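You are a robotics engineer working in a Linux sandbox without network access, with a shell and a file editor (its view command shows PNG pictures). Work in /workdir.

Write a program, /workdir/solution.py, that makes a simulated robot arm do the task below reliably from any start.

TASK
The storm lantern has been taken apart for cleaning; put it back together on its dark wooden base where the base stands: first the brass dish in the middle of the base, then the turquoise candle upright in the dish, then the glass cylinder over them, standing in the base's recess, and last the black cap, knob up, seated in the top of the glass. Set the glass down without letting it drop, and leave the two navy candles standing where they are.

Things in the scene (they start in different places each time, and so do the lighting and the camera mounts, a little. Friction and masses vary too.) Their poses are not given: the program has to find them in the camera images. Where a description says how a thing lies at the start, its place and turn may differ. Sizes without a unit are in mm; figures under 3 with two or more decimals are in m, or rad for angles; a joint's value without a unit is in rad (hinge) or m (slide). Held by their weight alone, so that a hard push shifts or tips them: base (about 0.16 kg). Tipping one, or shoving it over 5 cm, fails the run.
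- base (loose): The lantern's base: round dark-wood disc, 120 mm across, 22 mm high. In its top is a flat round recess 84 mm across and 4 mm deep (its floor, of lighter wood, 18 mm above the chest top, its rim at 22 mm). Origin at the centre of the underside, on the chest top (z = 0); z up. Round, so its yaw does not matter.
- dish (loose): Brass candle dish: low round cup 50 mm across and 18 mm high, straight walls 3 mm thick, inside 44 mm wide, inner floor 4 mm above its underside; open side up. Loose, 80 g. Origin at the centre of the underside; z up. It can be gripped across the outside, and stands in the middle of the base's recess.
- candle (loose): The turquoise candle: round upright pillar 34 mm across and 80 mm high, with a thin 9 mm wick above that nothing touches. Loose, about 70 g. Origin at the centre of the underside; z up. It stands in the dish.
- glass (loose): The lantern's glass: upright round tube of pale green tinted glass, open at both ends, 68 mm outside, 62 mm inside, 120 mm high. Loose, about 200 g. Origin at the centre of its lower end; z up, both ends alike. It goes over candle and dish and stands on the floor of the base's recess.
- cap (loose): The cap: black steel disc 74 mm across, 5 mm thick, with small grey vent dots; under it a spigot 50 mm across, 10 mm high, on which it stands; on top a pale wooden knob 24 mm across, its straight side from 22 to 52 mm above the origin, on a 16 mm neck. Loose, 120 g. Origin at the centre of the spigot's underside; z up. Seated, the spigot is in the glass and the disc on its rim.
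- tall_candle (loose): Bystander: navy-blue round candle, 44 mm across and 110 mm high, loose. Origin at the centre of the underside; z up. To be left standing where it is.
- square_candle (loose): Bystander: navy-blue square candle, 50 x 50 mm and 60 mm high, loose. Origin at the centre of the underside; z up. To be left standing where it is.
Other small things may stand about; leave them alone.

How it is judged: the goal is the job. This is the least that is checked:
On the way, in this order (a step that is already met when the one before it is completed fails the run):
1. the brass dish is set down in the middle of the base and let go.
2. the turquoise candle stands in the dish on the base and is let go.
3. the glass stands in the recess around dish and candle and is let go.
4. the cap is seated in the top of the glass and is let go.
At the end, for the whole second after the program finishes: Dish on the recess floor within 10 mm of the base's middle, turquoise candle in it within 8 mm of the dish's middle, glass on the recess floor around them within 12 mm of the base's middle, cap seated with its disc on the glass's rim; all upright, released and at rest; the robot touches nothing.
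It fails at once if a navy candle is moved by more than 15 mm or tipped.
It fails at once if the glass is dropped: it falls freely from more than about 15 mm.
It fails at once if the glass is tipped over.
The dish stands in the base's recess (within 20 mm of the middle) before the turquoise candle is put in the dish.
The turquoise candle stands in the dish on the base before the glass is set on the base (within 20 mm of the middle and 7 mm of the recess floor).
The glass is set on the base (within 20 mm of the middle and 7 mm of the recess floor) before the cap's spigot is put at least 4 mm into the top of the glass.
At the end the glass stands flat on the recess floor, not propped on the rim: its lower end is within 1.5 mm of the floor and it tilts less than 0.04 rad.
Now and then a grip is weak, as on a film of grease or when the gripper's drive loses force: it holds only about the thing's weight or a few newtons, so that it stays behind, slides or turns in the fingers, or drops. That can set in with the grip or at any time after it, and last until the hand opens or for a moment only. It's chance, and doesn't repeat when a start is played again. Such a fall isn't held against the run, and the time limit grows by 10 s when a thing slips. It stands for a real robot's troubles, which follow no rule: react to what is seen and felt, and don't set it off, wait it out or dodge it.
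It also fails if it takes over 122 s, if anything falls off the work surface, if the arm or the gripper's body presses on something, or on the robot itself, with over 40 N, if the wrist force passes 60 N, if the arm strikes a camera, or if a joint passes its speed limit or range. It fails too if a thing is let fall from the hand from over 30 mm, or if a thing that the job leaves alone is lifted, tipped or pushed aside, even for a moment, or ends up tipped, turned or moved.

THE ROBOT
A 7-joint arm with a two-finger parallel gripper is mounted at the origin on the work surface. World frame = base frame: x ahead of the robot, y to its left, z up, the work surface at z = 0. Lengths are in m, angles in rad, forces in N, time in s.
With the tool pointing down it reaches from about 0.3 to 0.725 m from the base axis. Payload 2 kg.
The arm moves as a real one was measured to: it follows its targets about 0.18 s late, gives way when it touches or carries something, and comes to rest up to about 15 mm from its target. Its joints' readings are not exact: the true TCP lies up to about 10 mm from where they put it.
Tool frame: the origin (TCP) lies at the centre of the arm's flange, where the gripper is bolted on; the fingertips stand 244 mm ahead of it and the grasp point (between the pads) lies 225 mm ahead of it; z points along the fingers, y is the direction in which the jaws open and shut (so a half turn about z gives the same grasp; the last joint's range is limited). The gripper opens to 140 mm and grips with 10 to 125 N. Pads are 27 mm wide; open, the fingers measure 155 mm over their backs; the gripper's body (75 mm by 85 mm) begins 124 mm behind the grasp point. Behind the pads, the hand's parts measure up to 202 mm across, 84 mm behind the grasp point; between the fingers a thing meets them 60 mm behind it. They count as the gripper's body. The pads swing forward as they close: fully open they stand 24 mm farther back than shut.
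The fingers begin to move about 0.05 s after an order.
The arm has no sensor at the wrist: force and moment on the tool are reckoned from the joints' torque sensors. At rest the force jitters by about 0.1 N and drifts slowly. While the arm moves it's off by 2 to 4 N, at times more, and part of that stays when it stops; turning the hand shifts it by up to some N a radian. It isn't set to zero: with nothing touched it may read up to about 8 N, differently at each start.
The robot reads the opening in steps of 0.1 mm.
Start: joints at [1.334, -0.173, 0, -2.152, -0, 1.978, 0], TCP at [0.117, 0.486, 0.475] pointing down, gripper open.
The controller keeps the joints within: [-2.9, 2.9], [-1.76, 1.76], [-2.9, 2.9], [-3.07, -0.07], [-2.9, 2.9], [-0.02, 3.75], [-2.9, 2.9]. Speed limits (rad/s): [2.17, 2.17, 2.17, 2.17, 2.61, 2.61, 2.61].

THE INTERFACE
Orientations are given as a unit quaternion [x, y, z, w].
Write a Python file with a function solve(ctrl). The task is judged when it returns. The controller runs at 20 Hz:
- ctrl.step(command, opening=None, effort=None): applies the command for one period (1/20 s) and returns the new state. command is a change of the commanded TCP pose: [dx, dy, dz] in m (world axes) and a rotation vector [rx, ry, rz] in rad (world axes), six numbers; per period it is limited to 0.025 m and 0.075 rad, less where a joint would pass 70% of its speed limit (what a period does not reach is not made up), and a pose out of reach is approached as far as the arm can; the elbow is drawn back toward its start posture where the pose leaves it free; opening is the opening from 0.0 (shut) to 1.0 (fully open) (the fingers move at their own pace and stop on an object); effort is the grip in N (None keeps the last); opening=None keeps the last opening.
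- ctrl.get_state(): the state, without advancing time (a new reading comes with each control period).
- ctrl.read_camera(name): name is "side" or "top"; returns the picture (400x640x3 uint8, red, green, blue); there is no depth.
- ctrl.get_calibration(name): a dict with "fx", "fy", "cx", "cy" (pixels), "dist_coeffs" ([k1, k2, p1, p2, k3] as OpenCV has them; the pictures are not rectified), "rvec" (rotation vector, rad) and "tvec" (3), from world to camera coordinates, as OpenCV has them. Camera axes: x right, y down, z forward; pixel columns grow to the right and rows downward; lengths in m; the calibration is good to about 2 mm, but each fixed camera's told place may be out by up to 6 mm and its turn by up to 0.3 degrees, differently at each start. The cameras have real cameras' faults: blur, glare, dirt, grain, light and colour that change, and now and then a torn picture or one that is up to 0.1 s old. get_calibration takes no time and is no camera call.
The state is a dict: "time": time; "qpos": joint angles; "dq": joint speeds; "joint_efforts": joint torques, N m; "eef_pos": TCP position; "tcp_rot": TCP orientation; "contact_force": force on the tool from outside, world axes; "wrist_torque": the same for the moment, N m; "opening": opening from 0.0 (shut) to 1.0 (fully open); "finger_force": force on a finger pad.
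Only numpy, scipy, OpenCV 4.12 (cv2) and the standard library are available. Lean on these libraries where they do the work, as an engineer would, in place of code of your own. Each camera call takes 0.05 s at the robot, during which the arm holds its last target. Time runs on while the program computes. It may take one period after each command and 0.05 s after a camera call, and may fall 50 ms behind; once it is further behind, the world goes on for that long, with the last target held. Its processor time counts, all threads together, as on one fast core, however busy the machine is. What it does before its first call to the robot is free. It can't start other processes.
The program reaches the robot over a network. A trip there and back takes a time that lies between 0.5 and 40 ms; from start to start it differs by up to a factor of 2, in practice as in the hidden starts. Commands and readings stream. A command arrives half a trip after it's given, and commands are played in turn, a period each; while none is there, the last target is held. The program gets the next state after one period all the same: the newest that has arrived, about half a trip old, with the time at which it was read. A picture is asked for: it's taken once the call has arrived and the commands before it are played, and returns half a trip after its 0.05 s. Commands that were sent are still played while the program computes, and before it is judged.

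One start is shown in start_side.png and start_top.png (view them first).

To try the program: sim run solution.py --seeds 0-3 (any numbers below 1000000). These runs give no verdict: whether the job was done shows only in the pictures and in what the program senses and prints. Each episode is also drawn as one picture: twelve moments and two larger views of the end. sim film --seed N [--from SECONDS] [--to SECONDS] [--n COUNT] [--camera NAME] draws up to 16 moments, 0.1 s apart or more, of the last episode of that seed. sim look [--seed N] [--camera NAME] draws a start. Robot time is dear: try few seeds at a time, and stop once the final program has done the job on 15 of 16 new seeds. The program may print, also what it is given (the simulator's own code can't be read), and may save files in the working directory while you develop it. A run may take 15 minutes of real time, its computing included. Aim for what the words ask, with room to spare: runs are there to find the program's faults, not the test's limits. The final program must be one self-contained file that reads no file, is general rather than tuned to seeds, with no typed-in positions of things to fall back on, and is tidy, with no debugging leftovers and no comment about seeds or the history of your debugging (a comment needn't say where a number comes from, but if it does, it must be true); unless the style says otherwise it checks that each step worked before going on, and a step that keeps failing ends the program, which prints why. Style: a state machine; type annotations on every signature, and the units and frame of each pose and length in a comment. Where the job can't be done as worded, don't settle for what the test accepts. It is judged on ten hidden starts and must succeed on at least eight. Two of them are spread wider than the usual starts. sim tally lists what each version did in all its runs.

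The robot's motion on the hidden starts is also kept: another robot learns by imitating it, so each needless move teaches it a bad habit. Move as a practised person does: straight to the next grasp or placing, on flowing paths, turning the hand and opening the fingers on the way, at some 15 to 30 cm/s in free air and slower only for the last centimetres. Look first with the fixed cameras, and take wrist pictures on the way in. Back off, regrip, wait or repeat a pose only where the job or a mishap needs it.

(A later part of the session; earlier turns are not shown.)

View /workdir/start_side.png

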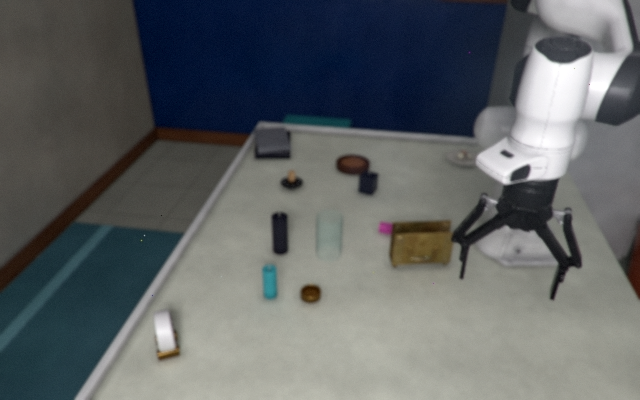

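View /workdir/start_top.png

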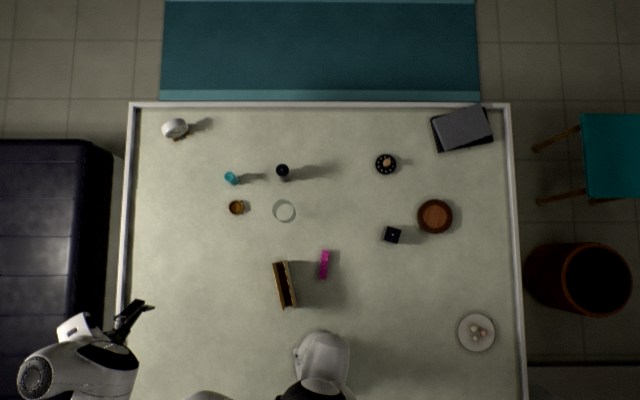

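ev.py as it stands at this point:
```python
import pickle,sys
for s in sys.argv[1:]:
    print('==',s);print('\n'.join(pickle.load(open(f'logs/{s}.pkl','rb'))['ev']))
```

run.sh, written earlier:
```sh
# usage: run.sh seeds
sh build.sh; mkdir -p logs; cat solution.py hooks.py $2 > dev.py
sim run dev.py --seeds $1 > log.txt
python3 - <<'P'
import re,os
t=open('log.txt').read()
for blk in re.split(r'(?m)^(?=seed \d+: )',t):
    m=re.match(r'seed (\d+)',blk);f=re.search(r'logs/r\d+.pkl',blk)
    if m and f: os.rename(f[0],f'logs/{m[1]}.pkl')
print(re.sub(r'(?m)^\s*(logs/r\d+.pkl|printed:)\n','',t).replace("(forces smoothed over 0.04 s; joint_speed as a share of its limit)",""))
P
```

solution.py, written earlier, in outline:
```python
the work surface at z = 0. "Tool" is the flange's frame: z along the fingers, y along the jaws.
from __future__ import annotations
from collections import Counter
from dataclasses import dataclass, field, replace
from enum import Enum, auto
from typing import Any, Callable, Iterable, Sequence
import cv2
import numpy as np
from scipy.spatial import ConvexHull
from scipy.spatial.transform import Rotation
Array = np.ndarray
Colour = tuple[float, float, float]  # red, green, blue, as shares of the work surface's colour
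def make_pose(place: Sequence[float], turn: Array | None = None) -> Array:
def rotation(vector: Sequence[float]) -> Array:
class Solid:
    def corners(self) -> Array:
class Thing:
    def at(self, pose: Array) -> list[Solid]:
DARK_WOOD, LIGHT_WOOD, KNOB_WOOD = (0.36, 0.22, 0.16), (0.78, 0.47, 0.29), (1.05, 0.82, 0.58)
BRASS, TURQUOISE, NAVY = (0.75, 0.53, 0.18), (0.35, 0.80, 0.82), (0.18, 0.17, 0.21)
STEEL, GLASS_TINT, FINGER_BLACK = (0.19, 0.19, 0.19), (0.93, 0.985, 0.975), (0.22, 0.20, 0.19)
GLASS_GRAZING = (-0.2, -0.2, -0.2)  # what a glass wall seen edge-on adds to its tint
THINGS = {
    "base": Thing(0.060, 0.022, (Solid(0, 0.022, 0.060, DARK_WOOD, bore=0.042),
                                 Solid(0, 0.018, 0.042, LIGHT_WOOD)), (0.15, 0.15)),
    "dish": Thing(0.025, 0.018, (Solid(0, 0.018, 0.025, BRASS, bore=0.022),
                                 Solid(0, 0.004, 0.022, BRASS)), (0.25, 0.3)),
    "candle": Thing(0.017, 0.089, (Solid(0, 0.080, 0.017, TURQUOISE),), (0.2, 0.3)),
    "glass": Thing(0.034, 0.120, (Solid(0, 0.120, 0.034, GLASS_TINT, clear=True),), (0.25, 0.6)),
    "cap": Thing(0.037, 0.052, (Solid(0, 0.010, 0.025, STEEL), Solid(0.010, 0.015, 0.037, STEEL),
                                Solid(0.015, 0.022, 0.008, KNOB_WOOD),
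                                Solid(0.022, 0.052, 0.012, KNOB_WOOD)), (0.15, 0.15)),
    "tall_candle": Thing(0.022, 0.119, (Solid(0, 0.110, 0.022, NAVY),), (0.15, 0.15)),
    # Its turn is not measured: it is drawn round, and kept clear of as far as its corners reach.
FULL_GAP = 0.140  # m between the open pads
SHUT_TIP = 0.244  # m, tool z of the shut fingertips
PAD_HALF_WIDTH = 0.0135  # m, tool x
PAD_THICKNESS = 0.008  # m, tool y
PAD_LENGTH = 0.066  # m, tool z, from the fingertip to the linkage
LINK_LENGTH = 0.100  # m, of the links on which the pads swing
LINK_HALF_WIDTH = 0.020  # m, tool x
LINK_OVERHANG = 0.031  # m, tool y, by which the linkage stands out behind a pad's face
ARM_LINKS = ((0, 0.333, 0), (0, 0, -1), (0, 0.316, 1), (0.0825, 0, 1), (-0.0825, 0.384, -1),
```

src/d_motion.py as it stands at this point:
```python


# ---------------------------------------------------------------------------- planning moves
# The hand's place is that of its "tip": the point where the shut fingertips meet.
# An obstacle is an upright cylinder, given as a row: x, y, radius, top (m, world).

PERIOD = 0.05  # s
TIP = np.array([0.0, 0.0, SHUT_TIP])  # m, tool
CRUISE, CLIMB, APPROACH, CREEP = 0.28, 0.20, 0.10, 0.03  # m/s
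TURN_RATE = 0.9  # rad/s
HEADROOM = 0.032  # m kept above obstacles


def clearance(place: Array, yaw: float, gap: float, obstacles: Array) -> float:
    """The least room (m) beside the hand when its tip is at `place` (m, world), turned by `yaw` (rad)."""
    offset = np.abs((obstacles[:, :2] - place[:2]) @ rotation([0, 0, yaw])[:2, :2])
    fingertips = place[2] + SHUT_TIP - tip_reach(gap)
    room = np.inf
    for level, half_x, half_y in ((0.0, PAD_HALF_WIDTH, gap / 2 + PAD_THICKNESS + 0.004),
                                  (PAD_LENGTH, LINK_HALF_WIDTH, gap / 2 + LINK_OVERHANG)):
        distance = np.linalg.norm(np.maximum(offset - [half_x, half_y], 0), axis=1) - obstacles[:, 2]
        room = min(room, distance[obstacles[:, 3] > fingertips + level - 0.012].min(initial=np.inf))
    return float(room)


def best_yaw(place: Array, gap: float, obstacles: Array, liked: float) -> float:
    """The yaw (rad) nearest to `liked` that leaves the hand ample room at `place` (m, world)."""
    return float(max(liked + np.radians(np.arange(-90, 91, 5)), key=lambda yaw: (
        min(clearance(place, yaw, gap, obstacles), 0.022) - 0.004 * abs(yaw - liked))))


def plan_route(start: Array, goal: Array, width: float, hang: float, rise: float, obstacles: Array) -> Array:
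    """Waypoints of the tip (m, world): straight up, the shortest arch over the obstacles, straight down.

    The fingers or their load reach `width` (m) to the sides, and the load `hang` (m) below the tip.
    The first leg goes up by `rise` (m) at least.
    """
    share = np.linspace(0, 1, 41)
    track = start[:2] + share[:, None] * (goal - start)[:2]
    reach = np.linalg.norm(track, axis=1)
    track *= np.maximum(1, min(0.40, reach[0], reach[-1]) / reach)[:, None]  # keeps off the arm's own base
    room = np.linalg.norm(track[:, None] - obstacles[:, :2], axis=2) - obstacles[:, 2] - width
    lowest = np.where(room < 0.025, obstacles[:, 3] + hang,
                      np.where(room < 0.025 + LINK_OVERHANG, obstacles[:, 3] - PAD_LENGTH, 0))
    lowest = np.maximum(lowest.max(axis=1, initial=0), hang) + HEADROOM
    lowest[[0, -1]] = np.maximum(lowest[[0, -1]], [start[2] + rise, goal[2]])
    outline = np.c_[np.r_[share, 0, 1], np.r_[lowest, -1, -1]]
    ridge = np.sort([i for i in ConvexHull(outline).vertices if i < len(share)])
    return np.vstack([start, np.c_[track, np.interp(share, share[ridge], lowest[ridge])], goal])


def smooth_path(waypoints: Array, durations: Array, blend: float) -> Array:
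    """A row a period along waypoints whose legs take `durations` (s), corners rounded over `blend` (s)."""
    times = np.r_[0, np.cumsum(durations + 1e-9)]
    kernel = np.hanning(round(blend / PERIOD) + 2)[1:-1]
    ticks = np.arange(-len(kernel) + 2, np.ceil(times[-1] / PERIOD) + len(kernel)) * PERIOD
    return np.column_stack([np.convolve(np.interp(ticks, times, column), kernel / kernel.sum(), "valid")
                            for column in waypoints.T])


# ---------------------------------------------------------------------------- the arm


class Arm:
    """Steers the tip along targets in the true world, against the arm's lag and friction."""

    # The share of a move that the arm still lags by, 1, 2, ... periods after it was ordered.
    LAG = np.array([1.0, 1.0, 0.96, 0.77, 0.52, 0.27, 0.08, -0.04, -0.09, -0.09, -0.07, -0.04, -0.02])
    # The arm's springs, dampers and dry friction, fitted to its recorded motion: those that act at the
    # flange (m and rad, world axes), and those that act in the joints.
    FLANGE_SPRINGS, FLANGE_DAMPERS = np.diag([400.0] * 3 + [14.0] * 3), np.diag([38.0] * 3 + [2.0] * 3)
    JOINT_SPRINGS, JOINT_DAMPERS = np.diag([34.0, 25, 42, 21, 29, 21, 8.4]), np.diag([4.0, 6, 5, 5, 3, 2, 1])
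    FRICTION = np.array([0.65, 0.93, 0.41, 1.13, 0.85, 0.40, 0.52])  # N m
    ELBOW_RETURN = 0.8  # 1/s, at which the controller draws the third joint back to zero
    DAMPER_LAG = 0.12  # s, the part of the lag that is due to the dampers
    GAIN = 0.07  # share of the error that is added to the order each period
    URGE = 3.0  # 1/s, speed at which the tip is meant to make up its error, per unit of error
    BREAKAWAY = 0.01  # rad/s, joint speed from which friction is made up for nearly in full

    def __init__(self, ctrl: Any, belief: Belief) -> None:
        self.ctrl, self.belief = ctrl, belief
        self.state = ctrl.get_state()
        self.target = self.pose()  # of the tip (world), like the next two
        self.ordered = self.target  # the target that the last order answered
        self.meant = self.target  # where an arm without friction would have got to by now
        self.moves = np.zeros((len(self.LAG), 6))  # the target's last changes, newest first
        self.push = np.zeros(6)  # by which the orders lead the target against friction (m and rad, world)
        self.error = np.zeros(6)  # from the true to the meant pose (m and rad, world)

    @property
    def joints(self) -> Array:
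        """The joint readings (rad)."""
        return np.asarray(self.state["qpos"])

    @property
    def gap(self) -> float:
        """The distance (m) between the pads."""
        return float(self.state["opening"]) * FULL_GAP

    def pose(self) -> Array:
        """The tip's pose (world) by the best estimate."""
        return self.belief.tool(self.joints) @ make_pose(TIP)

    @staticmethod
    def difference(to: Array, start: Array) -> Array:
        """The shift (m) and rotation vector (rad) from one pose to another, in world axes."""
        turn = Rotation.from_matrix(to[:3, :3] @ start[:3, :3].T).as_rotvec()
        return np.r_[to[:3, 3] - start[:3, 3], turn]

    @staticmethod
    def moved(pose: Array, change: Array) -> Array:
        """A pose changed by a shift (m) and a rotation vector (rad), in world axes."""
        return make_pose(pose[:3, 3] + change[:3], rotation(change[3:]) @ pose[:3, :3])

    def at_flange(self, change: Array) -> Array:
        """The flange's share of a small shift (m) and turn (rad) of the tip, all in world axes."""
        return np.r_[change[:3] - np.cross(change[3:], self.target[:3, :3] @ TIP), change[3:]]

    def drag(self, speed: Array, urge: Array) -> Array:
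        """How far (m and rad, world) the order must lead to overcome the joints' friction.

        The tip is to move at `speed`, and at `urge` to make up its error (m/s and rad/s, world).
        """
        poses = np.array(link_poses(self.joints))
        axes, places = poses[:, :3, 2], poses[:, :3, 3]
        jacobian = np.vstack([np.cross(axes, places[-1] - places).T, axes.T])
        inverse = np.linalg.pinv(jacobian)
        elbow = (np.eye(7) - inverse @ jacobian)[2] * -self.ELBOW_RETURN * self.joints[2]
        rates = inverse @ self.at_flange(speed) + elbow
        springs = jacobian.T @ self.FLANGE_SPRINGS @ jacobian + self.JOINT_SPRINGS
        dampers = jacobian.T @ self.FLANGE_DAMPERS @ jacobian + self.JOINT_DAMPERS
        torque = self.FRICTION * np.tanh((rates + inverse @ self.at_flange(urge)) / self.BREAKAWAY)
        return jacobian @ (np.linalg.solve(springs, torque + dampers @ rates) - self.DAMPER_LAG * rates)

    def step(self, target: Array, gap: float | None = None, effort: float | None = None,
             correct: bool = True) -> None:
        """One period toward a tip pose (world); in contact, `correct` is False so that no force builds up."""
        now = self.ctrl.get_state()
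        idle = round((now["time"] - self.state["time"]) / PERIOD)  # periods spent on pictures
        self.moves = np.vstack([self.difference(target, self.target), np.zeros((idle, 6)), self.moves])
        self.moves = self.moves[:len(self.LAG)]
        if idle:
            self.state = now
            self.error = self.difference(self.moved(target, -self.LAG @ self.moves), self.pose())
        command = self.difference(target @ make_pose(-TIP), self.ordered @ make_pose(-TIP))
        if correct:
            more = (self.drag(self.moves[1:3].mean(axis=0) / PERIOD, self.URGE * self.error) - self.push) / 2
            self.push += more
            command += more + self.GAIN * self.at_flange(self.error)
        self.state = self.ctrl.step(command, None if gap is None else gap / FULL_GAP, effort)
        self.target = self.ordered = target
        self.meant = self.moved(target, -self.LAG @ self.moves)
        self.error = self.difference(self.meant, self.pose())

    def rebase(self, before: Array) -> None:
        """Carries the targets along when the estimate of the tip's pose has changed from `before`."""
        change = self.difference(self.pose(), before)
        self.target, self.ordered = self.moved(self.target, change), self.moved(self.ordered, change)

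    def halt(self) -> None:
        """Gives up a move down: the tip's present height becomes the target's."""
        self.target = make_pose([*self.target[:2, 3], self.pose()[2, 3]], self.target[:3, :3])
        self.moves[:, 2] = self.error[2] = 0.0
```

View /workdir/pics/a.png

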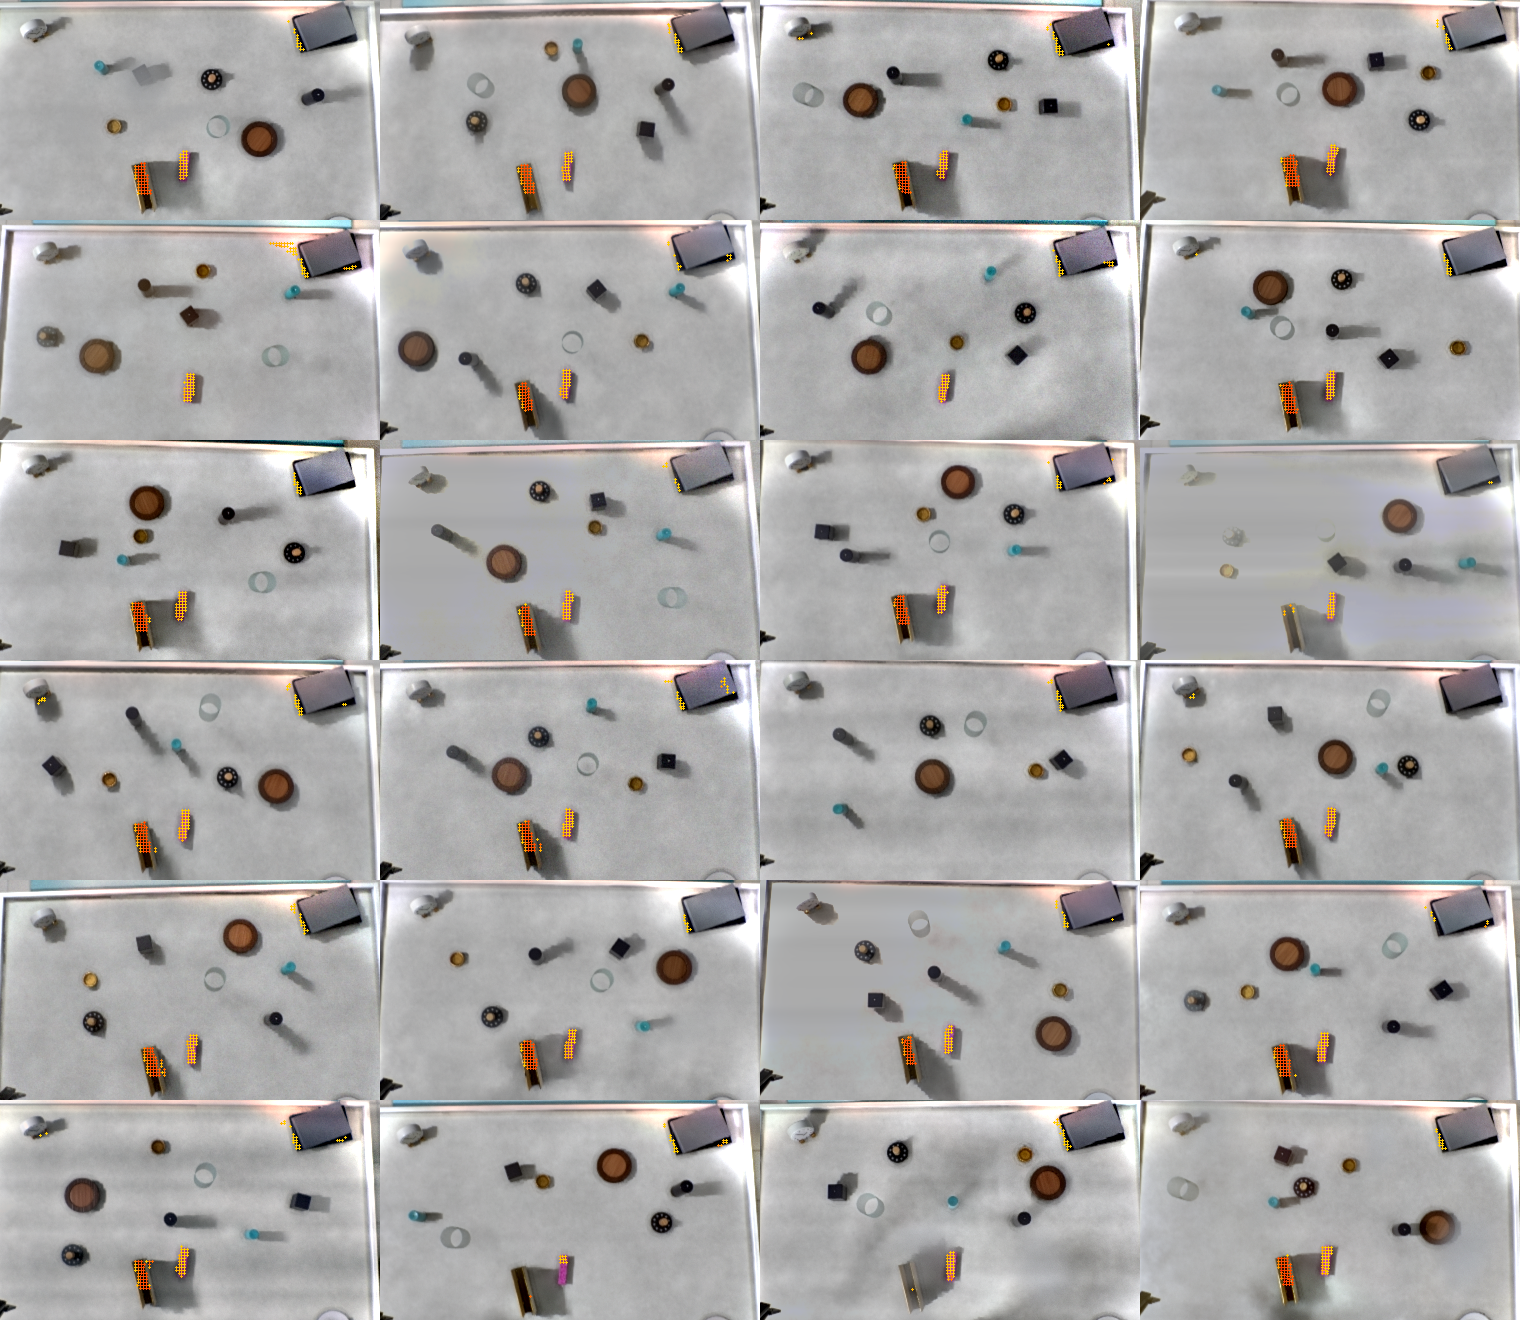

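```bash
cd /workdir; sed -i 's/min(0.40, reach\[0\], reach\[-1\])/min(0.46, reach[0], reach[-1])/' src/d_motion.py; time sh run.sh 5-12; python3 ev.py 5 6 7 8 9 10 11 12| grep -E '==|MISSING|RECOVER|RELEASE|GRIP'
```

```text
seed 5: ran (51.21 s, 2.12 s of it while the program computed)
  peaks : {'wrist_N': 9.18, 'joint_speed': 0.41}
    The lantern is assembled.
    offsets dish [2.3 3.1] candle [0.1 2.1] glass [3.7 3.9] cap [0.9 1.2]
    weak (20.5, 19.3) (26.9, 17.1) 124 min 17.1
seed 6: ran (40.47 s, 2.96 s of it while the program computed)
  peaks : {'wrist_N': 6.86, 'joint_speed': 0.41}
    The lantern is assembled.
    offsets dish [2.3 2. ] candle [0.7 0.4] glass [4.5 3.2] cap [2.9 0.9]
seed 7: ran (44.08 s, 3.86 s of it while the program computed)
  peaks : {'wrist_N': 6.78, 'joint_speed': 0.54}
    The candle stopped 4 mm above its seat.
    The lantern is assembled.
    offsets dish [1.4 0.1] candle [ 1.4 -1.2] glass [2.5 1.7] cap [ 1.9 -0.6]
    weak (20.9, 15.9) (20.9, 4.8) 2 min 4.8
seed 8: ran (42.16 s, 2.23 s of it while the program computed)
  peaks : {'wrist_N': 6.93, 'joint_speed': 0.47}
    The lantern is assembled.
    offsets dish [1.3 2.4] candle [0. 2.] glass [2.7 1.8] cap [ 2.2 -0.5]
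seed 9: ran (43.32 s, 1.77 s of it while the program computed)
  peaks : {'wrist_N': 7.57, 'joint_speed': 0.36}
    The lantern is assembled.
    offsets dish [2.1 4.4] candle [0.5 0.6] glass [3.1 4.5] cap [2.3 1.6]
seed 10: ran (45.08 s, 2.32 s of it while the program computed)
  peaks : {'wrist_N': 6.86, 'joint_speed': 0.61}
    The glass stopped 4 mm above its seat.
    The lantern is assembled.
    offsets dish [1.1 3.2] candle [-0.1 -0.3] glass [3.9 4.5] cap [ 1.2 -1.1]
    weak (27.9, 15.5) (27.9, 15.5) 1 min 15.5
seed 11: ran (43.42 s, 2.23 s of it while the program computed)
  peaks : {'wrist_N': 8.15, 'joint_speed': 0.32}
    The lantern is assembled.
    offsets dish [1.5 2.1] candle [-0.3 -0.5] glass [3.4 2.5] cap [ 1.3 -0.7]
seed 12: ran (40.55 s, 1.76 s of it while the program computed)
  peaks : {'wrist_N': 4.93, 'joint_speed': 0.36}
    The lantern is assembled.
    offsets dish [0.6 1.6] candle [0.  2.1] glass [2.5 0.9] cap [ 1.3 -0.8]
seed 5 drawn, picture: /workdir/pics/film_42_5.png
seed 6 drawn, picture: /workdir/pics/film_42_6.png
seed 7 drawn, picture: /workdir/pics/film_42_7.png
seed 8 drawn, picture: /workdir/pics/film_42_8.png
seed 9 drawn, picture: /workdir/pics/film_42_9.png
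seed 10 drawn, picture: /workdir/pics/film_42_10.png
seed 11 drawn, picture: /workdir/pics/film_42_11.png
seed 12 drawn, picture: /workdir/pics/film_42_12.png
8 run

== 5
  6.9 GRIP dish tip [ 426.8 -268.1   22.3] err [-1.4  0.9 -2.7] yaw 5 gap 90.0 ff 0
 14.4 RELEASE dish tip [413.6 500.5  20.8] err [-5.1  0.1 -3.7] yaw 10 gap 48.5 ff 31 inhand [  0.7   0.  246.8] off [ 0.9  1.6 -0. ]
 19.9 GRIP candle tip [ 603.9 -388.2   43.5] err [ 0.   3.3 -3.7] yaw 11 gap 74.0 ff 0
 27.0 RELEASE candle tip [418.6 503.1  62.5] err [-5.4  0.2 -4.2] yaw 10 gap 32.4 ff 29 inhand [ -2.1   0.1 284.5] off [ 1.   0.8 -0. ]
 31.7 GRIP glass tip [426.8 -28.2  71.3] err [-2.   2.3 -2.8] yaw 6 gap 108.0 ff 0
 38.2 RELEASE glass tip [418.9 503.   90.6] err [-5.2  0.2 -4. ] yaw 10 gap 65.3 ff 43 inhand [ -2.5   0.1 316.6] off [1.3 1.1 0.1]
 42.7 GRIP cap tip [636.1 128.8  25.3] err [-3.2  2.2 -4.1] yaw 18 gap 64.0 ff 0
 48.0 RELEASE cap tip [419.1 503.9 153.7] err [-5.3  1.8 -2.9] yaw 10 gap 22.6 ff 24 inhand [ -1.   -0.1 270.1] off [ 0.7  0.8 -0.4]
== 6
  6.7 GRIP dish tip [440.5 -49.6  19.3] err [-1.8  1.7 -3.1] yaw 6 gap 90.0 ff 0
 11.8 RELEASE dish tip [393.1 248.5  22.1] err [-4.3  2.4 -2.5] yaw 5 gap 48.4 ff 31 inhand [  0.9  -0.  248.2] off [ 1.4  1.6 -0.1]
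 15.7 GRIP candle tip [ 679.9 -162.4   44.4] err [-0.6  5.5 -2. ] yaw 15 gap 74.0 ff 0
 21.0 RELEASE candle tip [397.9 250.5  65.1] err [-4.2  2.7 -2.5] yaw 5 gap 32.3 ff 30 inhand [ -2.5   0.1 287.2] off [ 0.6  0.7 -0.1]
 23.6 GRIP glass tip [535.5 205.2  70.2] err [-3.2  3.8 -2.4] yaw 13 gap 108.0 ff 0
 28.8 RELEASE glass tip [398.7 250.7  90. ] err [-4.   2.8 -2.1] yaw 5 gap 67.6 ff 41 inhand [ -3.1  -0.  316.3] off [ 1.4  1.5 -0.3]
 32.9 GRIP cap tip [ 549.  -285.9   23.1] err [ 0.7  5.  -2.8] yaw 9 gap 64.0 ff 0
 37.8 RELEASE cap tip [401.5 251.9 154.3] err [-3.9  3.9 -1.8] yaw 5 gap 22.3 ff 30 inhand [ -2.9  -0.  270.4] off [ 1.7  0.6 -0.1]
== 7
  9.1 GRIP dish tip [ 433.3 -430.1   24.1] err [ 1.7  2.6 -2.4] yaw 5 gap 90.0 ff 0
 15.8 RELEASE dish tip [623.6 209.3  21.1] err [-3.6  4.8 -1.7] yaw 19 gap 48.4 ff 31 inhand [  0.5  -0.  247.2] off [ 1.   1.  -0.1]
 18.8 GRIP candle tip [528.  273.4  44.9] err [-3.4  3.2 -1.8] yaw 14 gap 74.0 ff 0
 25.6 RELEASE candle tip [625.8 208.4  71.8] err [-2.5  5.2 -2.4] yaw 19 gap 31.9 ff 33 inhand [ -1.    0.4 293.6] off [ 0.9 -0.7  0.1]
 28.8 GRIP glass tip [477.4 152.   71.6] err [-2.   3.6 -1.6] yaw 10 gap 108.0 ff 0
 34.0 RELEASE glass tip [625.6 210.   90.7] err [-2.1  4.7 -2.4] yaw 19 gap 67.7 ff 41 inhand [ -1.2   0.  316.7] off [ 0.7  1.3 -0. ]
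 37.4 GRIP cap tip [660.  -38.9  25.7] err [-0.6  5.3 -2.3] yaw 17 gap 64.0 ff 0
 41.3 RELEASE cap tip [627.8 210.4 154.5] err [-2.7  4.9 -1.9] yaw 19 gap 22.2 ff 31 inhand [ -1.5  -0.  270.6] off [ 1.4 -0.2 -0.2]
== 8
  5.8 GRIP dish tip [515.1 132.3  22.5] err [-2.8 -0.3 -3.2] yaw 10 gap 90.0 ff 0
 10.8 RELEASE dish tip [638.7 116.6  21.5] err [-2.5  0.5 -3.6] yaw 16 gap 48.5 ff 31 inhand [  0.1   0.  247.6] off [ 1.2  1.1 -0.1]
 14.2 GRIP candle tip [435.3 183.4  45.8] err [-3.3  0.  -1.6] yaw 6 gap 74.0 ff 0
 18.7 RELEASE candle tip [638.6 119.2  67.7] err [-2.5  1.1 -3. ] yaw 16 gap 32.2 ff 30 inhand [  0.2   0.  289.6] off [0.1 1.1 0.1]
 23.0 GRIP glass tip [ 375.  -274.9   71.5] err [-0.2  2.2 -1.7] yaw 2 gap 108.0 ff 0
 29.2 RELEASE glass tip [641.8 119.6  91.1] err [-2.9  2.2 -2.4] yaw 16 gap 65.5 ff 42 inhand [ -2.2   0.  317.1] off [ 1.4  0.1 -0. ]
 33.7 GRIP cap tip [ 480.2 -398.5   24.8] err [ 0.2  2.5 -2.5] yaw 5 gap 64.0 ff 0
 38.8 RELEASE cap tip [643.6 119.3 154.2] err [-2.5  2.2 -2.5] yaw 16 gap 22.3 ff 30 inhand [ -2.2   0.  270.2] off [ 1.6 -0.3  0. ]
== 9
  6.0 GRIP dish tip [ 564.  -101.7   23.4] err [ 0.4  3.5 -2.2] yaw 10 gap 90.0 ff 0
 12.1 RELEASE dish tip [449.2 210.4  21.8] err [-1.2  2.8 -2.2] yaw 7 gap 47.5 ff 32 inhand [  0.4  -0.  248.1] off [ 1.3  2.1 -0.2]
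 16.4     side dish MISSING d=-1.58,-5.28 sd=0.79,0.64 like=0.82
 16.4 GRIP candle tip [ 530.3 -337.4   43.9] err [ 3.   4.8 -3.2] yaw 8 gap 74.0 ff 0
 21.6 RELEASE candle tip [453.9 213.4  66.2] err [-2.   4.3 -2.9] yaw 7 gap 32.2 ff 31 inhand [ -3.6   0.  288.3] off [ 0.1 -0.  -0.1]
 26.6 GRIP glass tip [ 316.6 -349.3   70.5] err [ 4.3  4.2 -3. ] yaw -0 gap 108.0 ff 0
 32.8 RELEASE glass tip [453.9 212.8  90.1] err [-1.6  5.  -3. ] yaw 7 gap 67.8 ff 42 inhand [ -3.2  -0.  316.2] off [ 1.9  0.8 -0.1]
 36.0 GRIP cap tip [696.7  81.8  24.2] err [-0.9  6.9 -3.9] yaw 18 gap 64.0 ff 0
 40.5 RELEASE cap tip [452.6 214.5 154.2] err [-1.3  5.9 -2.3] yaw 7 gap 22.3 ff 30 inhand [  0.3  -0.1 270.4] off [ 1.9  1.6 -0.3]
== 10
  6.4 GRIP dish tip [577.2  71.7  21. ] err [-2.1  2.4 -4.1] yaw 13 gap 90.0 ff 0
 12.1 RELEASE dish tip [699.7 -48.2  23.5] err [-1.1  7.  -2.5] yaw 17 gap 48.0 ff 31 inhand [ -0.1  -0.  249.7] off [ 1.2  1.3 -0.2]
 15.9 GRIP candle tip [ 462.1 -245.5   45.2] err [ 0.7  6.5 -1.7] yaw 5 gap 74.0 ff 0
 21.0 RELEASE candle tip [699.8 -47.3  67.6] err [-1.   7.8 -2.7] yaw 17 gap 32.3 ff 32 inhand [ -0.2   0.  289.5] off [-0.2 -0.6  0.1]
 24.7 GRIP glass tip [481.    7.2  70.5] err [-1.9  6.  -1.7] yaw 7 gap 108.0 ff 0
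 27.9     side glass MISSING d=-0.76,-0.07 sd=0.42,0.96 like=0.20
 31.9     side glass MISSING d=-0.72,1.07 sd=0.39,0.94 like=0.25
 34.0 RELEASE glass tip [701.6 -46.8  94.7] err [-0.9  7.9 -2.7] yaw 17 gap 65.1 ff 50 inhand [ -1.2  -0.  320.7] off [1.3 0.2 0. ]
 37.6 GRIP cap tip [ 591.8 -249.6   26.2] err [ 0.2  7.7 -2.3] yaw 10 gap 64.0 ff 0
 41.9 RELEASE cap tip [703.6 -46.6 154.1] err [-0.7  7.3 -2.5] yaw 17 gap 22.3 ff 30 inhand [ -0.4   0.  270. ] off [ 0.9 -1.2  0.1]
== 11
  1.6     top glass MISSING d=-1.34,-0.56 sd=0.25,0.26 like=0.27
  5.0 GRIP dish tip [407.6 351.6  22.4] err [-3.9 -0.1 -2.6] yaw 7 gap 90.0 ff 0
 12.3 RELEASE dish tip [ 600.2 -248.3   23.2] err [-0.2  5.  -1.9] yaw 11 gap 48.1 ff 31 inhand [ -0.1   0.  249.3] off [ 1.5  0.1 -0.2]
 15.9 GRIP candle tip [ 431.2 -467.1   43.7] err [ 1.8  4.8 -1.8] yaw 4 gap 74.0 ff 0
 20.6 RELEASE candle tip [ 599.7 -248.2   66.1] err [-0.7  5.3 -2.3] yaw 11 gap 32.3 ff 30 inhand [  0.9   0.  288.1] off [ 0.4 -1.  -0.1]
 24.4 GRIP glass tip [545.4   2.9  71.6] err [-3.1  4.3 -1.5] yaw 11 gap 108.0 ff 0
 27.7     side glass MISSING d=-1.82,-2.70 sd=0.39,1.40 like=0.22
 30.0 RELEASE glass tip [ 602.4 -247.2   90.7] err [-0.3  5.3 -1.9] yaw 11 gap 65.4 ff 41 inhand [ -1.3   0.  316.8] off [ 1.5 -0.1 -0.1]
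 34.7 GRIP cap tip [535.2 337.   25.1] err [-5.3  3.6 -1.4] yaw 15 gap 64.0 ff 0
 40.2 RELEASE cap tip [ 600.1 -246.4  153.6] err [ 0.   5.3 -2. ] yaw 11 gap 22.3 ff 30 inhand [  2.4   0.  269.7] off [ 0.9 -0.1 -0.1]
== 12
  5.1 GRIP dish tip [442.  253.3  21.8] err [-2.9  1.3 -2.9] yaw 9 gap 90.0 ff 0
 11.7 RELEASE dish tip [ 425.9 -318.    21.5] err [ 1.3  5.2 -2.4] yaw 5 gap 48.6 ff 31 inhand [  0.2  -0.  247.7] off [ 1.2 -0.1 -0.2]
 15.6 GRIP candle tip [560.5  23.6  44.7] err [-2.3  5.4 -2.4] yaw 13 gap 74.0 ff 0
 20.3 RELEASE candle tip [ 424.2 -317.4   66.2] err [ 0.9  5.3 -3. ] yaw 5 gap 32.3 ff 31 inhand [  0.8  -0.  288.4] off [-0.1  0.1 -0.2]
 24.2 GRIP glass tip [685.4 -87.2  72.1] err [-1.2  7.2 -2.8] yaw 17 gap 108.0 ff 0
 29.6 RELEASE glass tip [ 425.7 -317.9   88.9] err [ 1.3  5.7 -3. ] yaw 5 gap 66.1 ff 42 inhand [ -0.6   0.  315.2] off [ 1.  -0.7 -0.3]
 33.0 GRIP cap tip [ 452.7 -152.    25.6] err [-1.2  5.4 -2.4] yaw 7 gap 64.0 ff 0
 37.3 RELEASE cap tip [ 425.8 -317.9  154.1] err [ 2.   5.3 -3. ] yaw 5 gap 22.2 ff 30 inhand [  0.8   0.  270.2] off [ 1.1 -0.3 -0.1]

real	3m2.427s
user	0m0.071s
sys	0m0.025s
```

```bash
cd /workdir; cat > truth.py <<'E'
import pickle,sys
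from solution import *
np.set_printoptions(precision=1,suppress=True,linewidth=200)
A={};Q=[]
for sd in sys.argv[1:]:
  L=pickle.load(open(f'logs/{sd}.pkl','rb'));b=Belief({n:Camera.from_calibration(n,c) for n,c in L['told'].items()});out=[];Q.append(L['mean'][:22]*1e3)
  for t,c,n,q,gap,m0,m1,held,tih,pid in L['views'][14:]:
    if c!='top': continue
    b.mean=m1;b.held=held;cam=b.camera(c);pic=L['pics'][pid].astype(np.float32);P={}
    for k in('base',n):
        p=b.pose(k,q)[:3,3]+[0,0,THINGS[k].height/3]
        s=sight(cam,pic,THINGS[k].at(b.pose(k,q)),p,[s for m in THINGS if m!=k for s in THINGS[m].at(b.pose(m,q))]+arm_solids(q),3)
        if s and s.likeness>.3 and np.trace(s.covariance)<1:
            r=cam.rays(s.pixel)[0];P[k]=(cam.place+r*(p[2]-cam.place[2])/r[2])[:2]
    if len(P)==2:
        o=(P[n]-P['base'])*1e3;mv=(P['base']-m1[b.PLACES['base']][:2])*1e3;out+=[n,o,'(base',mv,')'];A.setdefault(n,[]).append(o)
  print(sd,*out)
for n,v in A.items(): print(n,np.mean(v,0),np.std(v,0),np.linalg.norm(v,axis=1).max())
print(np.mean(Q,0),'\n',np.std(Q,0))
E
python3 truth.py 2 3 4 5 6 7 8 9 10 11 12
```

View /workdir/pics/film_42_7.png

```text
2 dish [1.  5.2] (base [ 0.2 -1. ] ) candle [0.2 3.8] (base [ 0.9 -1.7] ) glass [3.1 3.1] (base [ 0.2 -1. ] )
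3 dish [ 4.3 -1.4] (base [0.5 0.4] ) candle [2.  3.3] (base [ 0.8 -1.3] ) glass [4.3 1.4] (base [ 0.6 -0.6] )
4 dish [ 1.6 -1.1] (base [0.2 0.1] ) candle [0.8 3.2] (base [0.3 0.2] )
5 dish [4.5 3.6] (base [-0.7 -0.7] ) candle [2.5 4.8] (base [-0.4 -0.8] ) glass [3.8 4.1] (base [-0.5 -0.5] )
6 dish [1.5 5.9] (base [ 0.9 -0. ] ) glass [3.4 3. ] (base [0.9 0.1] )
7 glass [0.8 2.2] (base [ 0.7 -0.3] )
8 dish [2.6 5.6] (base [ 0.8 -0.5] ) candle [0.2 5.1] (base [ 0.7 -0.5] ) glass [1.  2.4] (base [ 1.2 -0.7] )
9 dish [-0.5  0.4] (base [0.1 0.2] ) candle [2.4 5.1] (base [0.1 0.5] )
10 dish [1.1 5.4] (base [ 0.6 -0.8] ) candle [-0.5  3.8] (base [ 1.2 -0.6] ) glass [3.5 6. ] (base [ 0.7 -1. ] )
11 dish [1.7 3.8] (base [ 0.5 -0.6] ) candle [0.6 3. ] (base [ 0.2 -0.8] ) glass [3.2 4.3] (base [ 0.2 -0.7] )
12 dish [2.4 3.3] (base [ 0.1 -0.7] ) candle [0.3 4.7] (base [ 0.3 -0.9] )
dish [2.  3.1] [1.4 2.6] 6.1534261976234985
candle [1.  4.1] [1.  0.8] 5.5983100267725
glass [2.9 3.3] [1.2 1.3] 6.895197821811457
[ 3.5  3.4  4.  -3.3  2.7 -2.7 -0.  -0.4  0.2  1.2  0.6  0.1  0.6 -0.7 -0.6 -1.7  0.4  0.3  0.5  0.5 -0.4  0.6] 
 [1.2 1.3 0.9 1.9 1.1 1.2 0.  0.8 1.1 0.8 1.9 1.9 2.1 1.7 1.5 1.6 1.1 0.6 1.4 0.7 0.9 2. ]
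```

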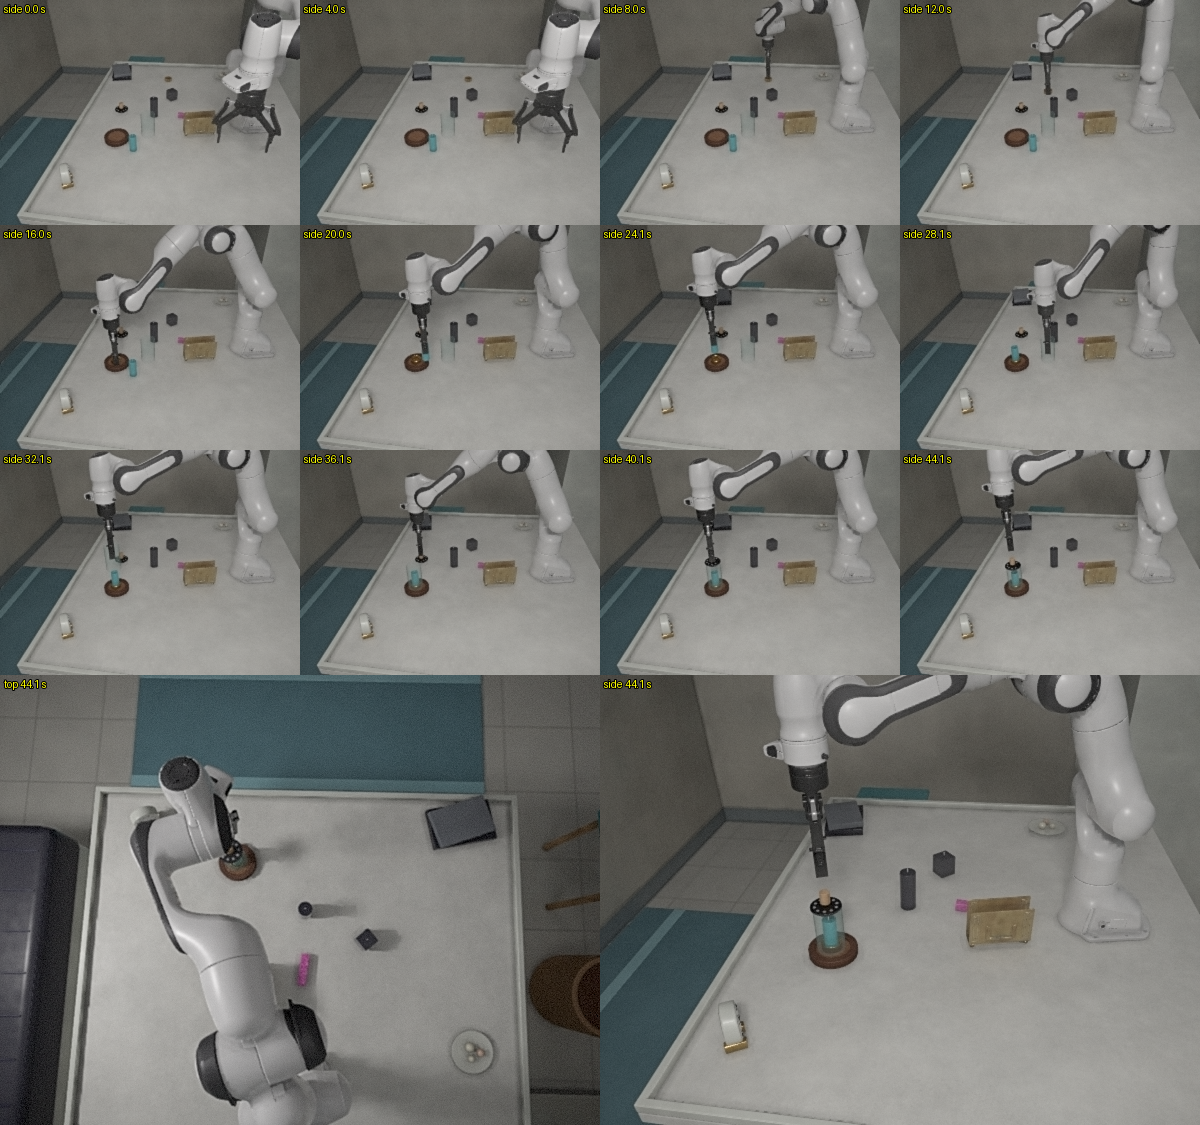

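```bash
cd /workdir; cat > sd.py <<'E'
import pickle,sys,numpy as np
from solution import *
np.set_printoptions(precision=1,suppress=True,linewidth=200)
R=[]
for sd in sys.argv[1:]:
    S=pickle.load(open(f'logs/{sd}.pkl','rb'))['steps']
    for i in range(1,len(S)-14):
        if S[i][4]=='release' and S[i-1][4]=='set_down':
            tip=np.array([(link_poses(s[0]['qpos'])[-1]@[0,0,.244,1])[:3] for s in S[i-20:i+14]]);u=tip[19,:2]/np.linalg.norm(tip[19,:2]);B=np.array([[*u,0],[-u[1],u[0],0],[0,0,1]])
            R.append(np.c_[(tip-tip[16])@B.T*1e3,np.array([s[3][:3] for s in S[i-20:i+14]])@B.T*1e3,[s[0]['contact_force'][2]-S[i-10][0]['contact_force'][2] for s in S[i-20:i+14]],[s[0]['finger_force'] for s in S[i-20:i+14]]])
R=np.array(R);print(np.c_[np.arange(-20,14),R.mean(0),R.std(0)[:,:5]])
E
python3 sd.py 2 3 4 5 6 7 8 9 10 11 12
cat > rep.py <<'E'
import pickle,sys,os
from solution import *
from multiprocessing import Pool
np.set_printoptions(precision=2,suppress=True,linewidth=200)
def events(sd):
    L=pickle.load(open(f'logs/{sd}.pkl','rb'));b=Belief({n:Camera.from_calibration(n,c) for n,c in L['told'].items()});E=[]
    A=Assembly.__new__(Assembly);A.belief=b
    for k,(t,c,n,q,gap,m0,m1,held,tih,pid) in enumerate(L['views']):
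        b.mean=m1;b.held=held;b.turn_in_hand=tih;v=View(c,L['pics'][pid].astype(np.float32),q,gap)
        if np.any(m0!=m1): E.append((float(t)-.06,'see',View(c,None,q,gap),n,A.look_for(v,n,2)))
    S=L['steps'];k=0
    for i in range(1,len(S)):
        if S[i][4]=='carry' and S[i-1][4]=='grip': E.append((S[i][0]['time'],'grip',S[i-1][0]['qpos'],PARTS[k]))
        if S[i][4]=='release' and S[i-1][4]=='set_down': E.append((S[i][0]['time'],'put',S[i-1][0]['qpos'],PARTS[k],S[i+2][0]['qpos']));k+=1
    return L['told'],L['views'][13][6],sorted(E,key=lambda e:e[0])
def run(a):
    (told,m,E),J0,dz,bias=a
    b=Belief({n:Camera.from_calibration(n,c) for n,c in told.items()});b.mean[:7]=J0;A=Assembly.__new__(Assembly);A.belief=b;out=[];cur=0
    for n in THINGS: b.restate(n,lambda x:m[b.PLACES[n]],(.01,.01,0))
    for e in E:
        if e[1]=='see':
            _,_,v,n,s=e
            if s is None: continue
            f=lambda x:b.camera(v.camera,x).project(A.anchor(v,n,x)-[0,0,dz*(n=='fingers')])[0]
            placed=n!='fingers' and n!=b.held and b.mean[b.PLACES[n]][2]>.01
            yaw=np.arctan2(*b.tool(v.joints)[1::-1,0])
            sp=(.3,4 if cur==3 or abs(yaw)>.8 else .4) if n=='fingers' else (.7,.7) if placed and n=='dish' else THINGS[n].spread
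            if e[0]>2.5 and (n=='fingers' or n==b.held or placed): out.append(((v.camera,n,'placed' if placed else ('held' if b.held else 'fetch')+str(cur)),s.pixel-f(b.mean)))
            b.observe(f,s.pixel,s.covariance+np.diag(sp)**2)
        elif e[1]=='grip':
            _,_,q,p=e;b.restate(p.name,lambda x:(np.linalg.inv(b.tool(q,x))@b.pose(p.name,q,x))[:3,3]*[1,0,1],(.0007,.0003,.001));b.held=p.name;b.turn_in_hand=pointing_down(0);b.loosen(b.HAND,[.0007]*3)
        else:
            _,_,q,p,q2=e;out.append((('touch',p.name,''),np.array([p.seat-b.pose(p.name,q)[2,3],0])*1e3))
            b.observe(lambda x:b.pose(p.name,q,x)[2,3],p.seat,.0004**2);b.restate(p.name,lambda x:np.r_[b.pose(p.name,q2,x)[:2,3],p.seat],(.0007,.0007,0));b.held=None;cur+=1;b.loosen(b.HAND,[.0007]*3)
    return out,b.mean
if __name__=='__main__':
  with Pool(4) as P:
    D=P.map(events,sys.argv[2:])
    for dz in eval(sys.argv[1]):
        J0=np.zeros(7)
        for it in range(6):
            r=P.map(run,[(d,J0,dz,0) for d in D]);M=np.array([x[1][:22] for x in r]);J0=M.mean(0)[:7]
        print('dz',dz,M.mean(0)*1e3,'\n',M.std(0)*1e3);I={}
        for o,_ in r:
            for k,v in o: I.setdefault(k,[]).append(v)
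        for k in sorted(I): print('  ',k,len(I[k]),np.median(I[k],0),np.std(I[k],0))
E
OPENBLAS_NUM_THREADS=1 python3 rep.py "[0,0.0015]" 2 3 4 5 6 7 8 9 10 11 12
```

```text
[[-20.   -0.3   0.   32.    0.1   0.   -0.4   0.1  32.1   1.2   0.7  12.7   0.8   0.7]
 [-19.   -0.3  -0.   29.2   0.1   0.   -0.4  -0.   32.1   1.1   0.7  11.5   0.7   0.6]
 [-18.   -0.2  -0.   26.5   0.1   0.   -0.4   0.1  32.1   1.    0.6  10.    0.7   0.6]
 [-17.   -0.2  -0.1  23.7   0.1   0.1  -0.4   0.2  32.1   1.    0.6   8.4   0.7   0.6]
 [-16.   -0.2  -0.1  21.    0.1   0.1  -0.3   0.2  32.1   0.9   0.6   6.7   0.7   0.6]
 [-15.   -0.2  -0.1  18.4   0.1   0.1  -0.2   0.1  32.1   0.9   0.6   5.1   0.7   0.6]
 [-14.   -0.2  -0.1  16.    0.1   0.1  -0.    0.3  32.1   0.8   0.6   3.6   0.7   0.6]
 [-13.   -0.3  -0.1  13.7   0.1   0.1   0.1   0.1  32.1   0.8   0.6   2.4   0.6   0.5]
 [-12.   -0.3  -0.1  11.7   0.1   0.    0.2  -0.2  32.1   0.7   0.6   1.7   0.6   0.5]
 [-11.   -0.3  -0.    9.9   0.1   0.    0.2   0.   32.1   0.6   0.5   1.5   0.5   0.5]
 [-10.   -0.2  -0.    8.3   0.1   0.    0.3   0.   32.1   0.6   0.4   1.4   0.4   0.5]
 [ -9.   -0.2  -0.    6.8   0.1   0.    0.3   0.1  32.1   0.5   0.3   1.4   0.4   0.4]
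 [ -8.   -0.2   0.    5.4   0.1  -0.    0.3   0.   32.1   0.4   0.3   1.2   0.3   0.4]
 [ -7.   -0.1   0.    4.    0.1  -0.    0.2   0.2  32.2   0.3   0.2   1.    0.3   0.4]
 [ -6.   -0.1   0.    2.7   0.   -0.    0.2   0.2  32.1   0.2   0.1   0.7   0.3   0.4]
 [ -5.   -0.    0.    1.4  -0.   -0.    0.    0.3  32.1   0.1   0.1   0.3   0.3   0.4]
 [ -4.    0.    0.    0.   -0.   -0.   -0.1   0.3  32.1   0.    0.    0.    0.4   0.4]
 [ -3.    0.1   0.   -1.2  -0.1  -0.   -0.2   3.3  32.5   0.2   0.1   0.3   0.4   0.4]
 [ -2.    0.6   0.   -1.5  -0.2  -0.   -0.5   4.   33.2   0.4   0.2   0.8   0.4   0.4]
 [ -1.    1.   -0.   -1.7  -0.7  -0.   -1.7   5.6  33.4   0.5   0.2   1.1   0.5   0.4]
 [  0.    1.3  -0.   -1.8  -1.   -0.    0.    4.9  33.3   0.5   0.2   1.    0.5   0.4]
 [  1.    1.5  -0.   -1.8  -1.3  -0.    0.    2.    9.1   0.6   0.3   1.    0.6   0.4]
 [  2.    1.4  -0.   -2.3  -1.5   0.    0.1   0.7   0.    0.6   0.3   0.9   0.6   0.5]
 [  3.    1.4  -0.   -2.4  -1.5   0.    0.5   1.2   0.    0.6   0.3   1.    0.6   0.4]
 [  4.    1.4  -0.   -2.4  -1.4   0.    0.7   1.1   0.    0.6   0.3   1.    0.6   0.4]
 [  5.    1.4  -0.   -2.4  -1.4   0.    0.7   1.3   0.    0.6   0.4   1.    0.6   0.4]
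 [  6.    1.4  -0.   -2.4  -1.4   0.    0.7   1.    0.    0.6   0.4   1.    0.6   0.4]
 [  7.    1.3  -0.   -2.4  -1.4   0.    0.7   1.    0.    0.6   0.4   1.    0.6   0.5]
 [  8.    1.3  -0.   -2.3  -1.4   0.    0.7   0.7   0.    0.5   0.5   1.1   0.6   0.5]
 [  9.    1.   -0.   -1.7  -1.3  -0.    0.8   0.2   0.    0.5   0.5   1.6   0.5   0.5]
 [ 10.    0.7  -0.   -0.2  -1.1  -0.    0.9  -0.3   0.    0.6   0.5   2.6   0.5   0.5]
 [ 11.    0.3  -0.1   2.7  -0.7   0.    1.   -0.5   0.    0.8   0.5   4.2   0.5   0.5]
 [ 12.    0.2  -0.1   7.3  -0.4   0.1   0.9  -0.7   0.    0.9   0.6   6.    0.5   0.6]
 [ 13.    0.2  -0.2  13.6  -0.3   0.1   0.9  -0.8   0.    1.1   0.8   7.8   0.7   0.6]]
dz 0 [ 2.38  3.8   4.01 -2.82  7.97 -6.85  0.09 -0.03  0.32  1.43 -0.48 -0.3   0.49 -0.64 -0.51 -1.31  0.14  0.36  0.41  0.5  -0.07  0.94] 
 [1.13 1.18 0.89 1.31 1.06 1.24 0.05 0.67 0.96 0.46 1.64 1.68 2.1  1.72 1.45 1.61 1.15 0.58 1.32 0.79 1.13 1.88]
   ('side', 'candle', 'held1') 12 [-0.15 -0.25] [0.27 0.65]
   ('side', 'candle', 'placed') 9 [ 0.03 -0.1 ] [0.15 0.75]
   ('side', 'cap', 'held3') 11 [-0.11 -0.03] [0.64 0.27]
   ('side', 'cap', 'placed') 11 [-0.02 -0.07] [0.12 0.12]
   ('side', 'dish', 'held0') 11 [-0.26 -0.2 ] [0.32 0.47]
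   ('side', 'dish', 'placed') 9 [-0.06 -0.17] [0.35 0.43]
   ('side', 'fingers', 'fetch0') 11 [0.33 0.15] [0.94 0.85]
   ('side', 'fingers', 'fetch1') 10 [ 0.12 -0.36] [0.21 0.56]
   ('side', 'fingers', 'fetch2') 11 [-0.15 -0.2 ] [0.22 0.25]
   ('side', 'fingers', 'fetch3') 11 [ 0.09 -0.51] [0.62 1.88]
   ('side', 'fingers', 'held0') 11 [-0.1  -0.27] [0.55 0.45]
   ('side', 'fingers', 'held1') 12 [0.27 0.18] [0.33 0.16]
   ('side', 'fingers', 'held2') 12 [0.07 0.07] [0.3  0.29]
   ('side', 'fingers', 'held3') 11 [ 0.07 -2.02] [0.23 2.04]
   ('side', 'glass', 'held2') 9 [-0.15 -0.4 ] [0.24 0.67]
   ('side', 'glass', 'placed') 9 [-0.39 -0.39] [0.31 0.79]
   ('top', 'candle', 'placed') 9 [-0.56  0.15] [0.31 0.11]
   ('top', 'dish', 'placed') 11 [-0.83 -0.2 ] [0.81 0.42]
   ('top', 'glass', 'placed') 9 [-0.11 -0.1 ] [0.3  0.67]
   ('touch', 'candle', '') 11 [0.14 0.  ] [1.53 0.  ]
   ('touch', 'cap', '') 11 [0.57 0.  ] [0.52 0.  ]
   ('touch', 'dish', '') 11 [0.76 0.  ] [0.38 0.  ]
   ('touch', 'glass', '') 11 [0.51 0.  ] [1.61 0.  ]
dz 0.0015 [ 2.32  2.44  3.78 -2.28  8.47 -7.63  0.06  0.02  0.4   1.86 -0.42 -0.24  0.39 -0.62 -0.82 -1.31  0.28  0.41  0.4   0.55 -0.19  0.94] 
 [1.18 1.28 0.88 1.41 1.16 1.33 0.05 0.67 0.94 0.46 1.64 1.73 2.16 1.7  1.47 1.63 1.13 0.59 1.34 0.79 1.12 1.87]
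   ('side', 'candle', 'held1') 12 [-0.16 -0.2 ] [0.27 0.67]
   ('side', 'candle', 'placed') 9 [ 0.06 -0.1 ] [0.15 0.75]
   ('side', 'cap', 'held3') 11 [-0.17  0.  ] [0.64 0.26]
   ('side', 'cap', 'placed') 11 [-0.01 -0.06] [0.11 0.12]
   ('side', 'dish', 'held0') 11 [-0.33 -0.08] [0.32 0.49]
   ('side', 'dish', 'placed') 9 [-0.   -0.14] [0.34 0.43]
   ('side', 'fingers', 'fetch0') 11 [ 0.48 -0.01] [0.95 0.87]
   ('side', 'fingers', 'fetch1') 10 [ 0.11 -0.32] [0.22 0.58]
   ('side', 'fingers', 'fetch2') 11 [-0.17 -0.25] [0.24 0.28]
   ('side', 'fingers', 'fetch3') 11 [ 0.12 -0.49] [0.61 1.87]
   ('side', 'fingers', 'held0') 11 [-0.05 -0.32] [0.56 0.45]
   ('side', 'fingers', 'held1') 12 [0.24 0.14] [0.34 0.18]
   ('side', 'fingers', 'held2') 12 [0.02 0.07] [0.29 0.27]
   ('side', 'fingers', 'held3') 11 [ 0.06 -2.03] [0.23 2.04]
   ('side', 'glass', 'held2') 9 [-0.21 -0.34] [0.23 0.64]
   ('side', 'glass', 'placed') 9 [-0.32 -0.4 ] [0.32 0.79]
   ('top', 'candle', 'placed') 9 [-0.6   0.19] [0.33 0.1 ]
   ('top', 'dish', 'placed') 11 [-0.97 -0.16] [0.82 0.43]
   ('top', 'glass', 'placed') 9 [-0.1  -0.07] [0.3  0.69]
   ('touch', 'candle', '') 11 [0.43 0.  ] [1.63 0.  ]
   ('touch', 'cap', '') 11 [0.69 0.  ] [0.57 0.  ]
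   ('touch', 'dish', '') 11 [0.95 0.  ] [0.5 0. ]
   ('touch', 'glass', '') 11 [0.29 0.  ] [1.76 0.  ]
```

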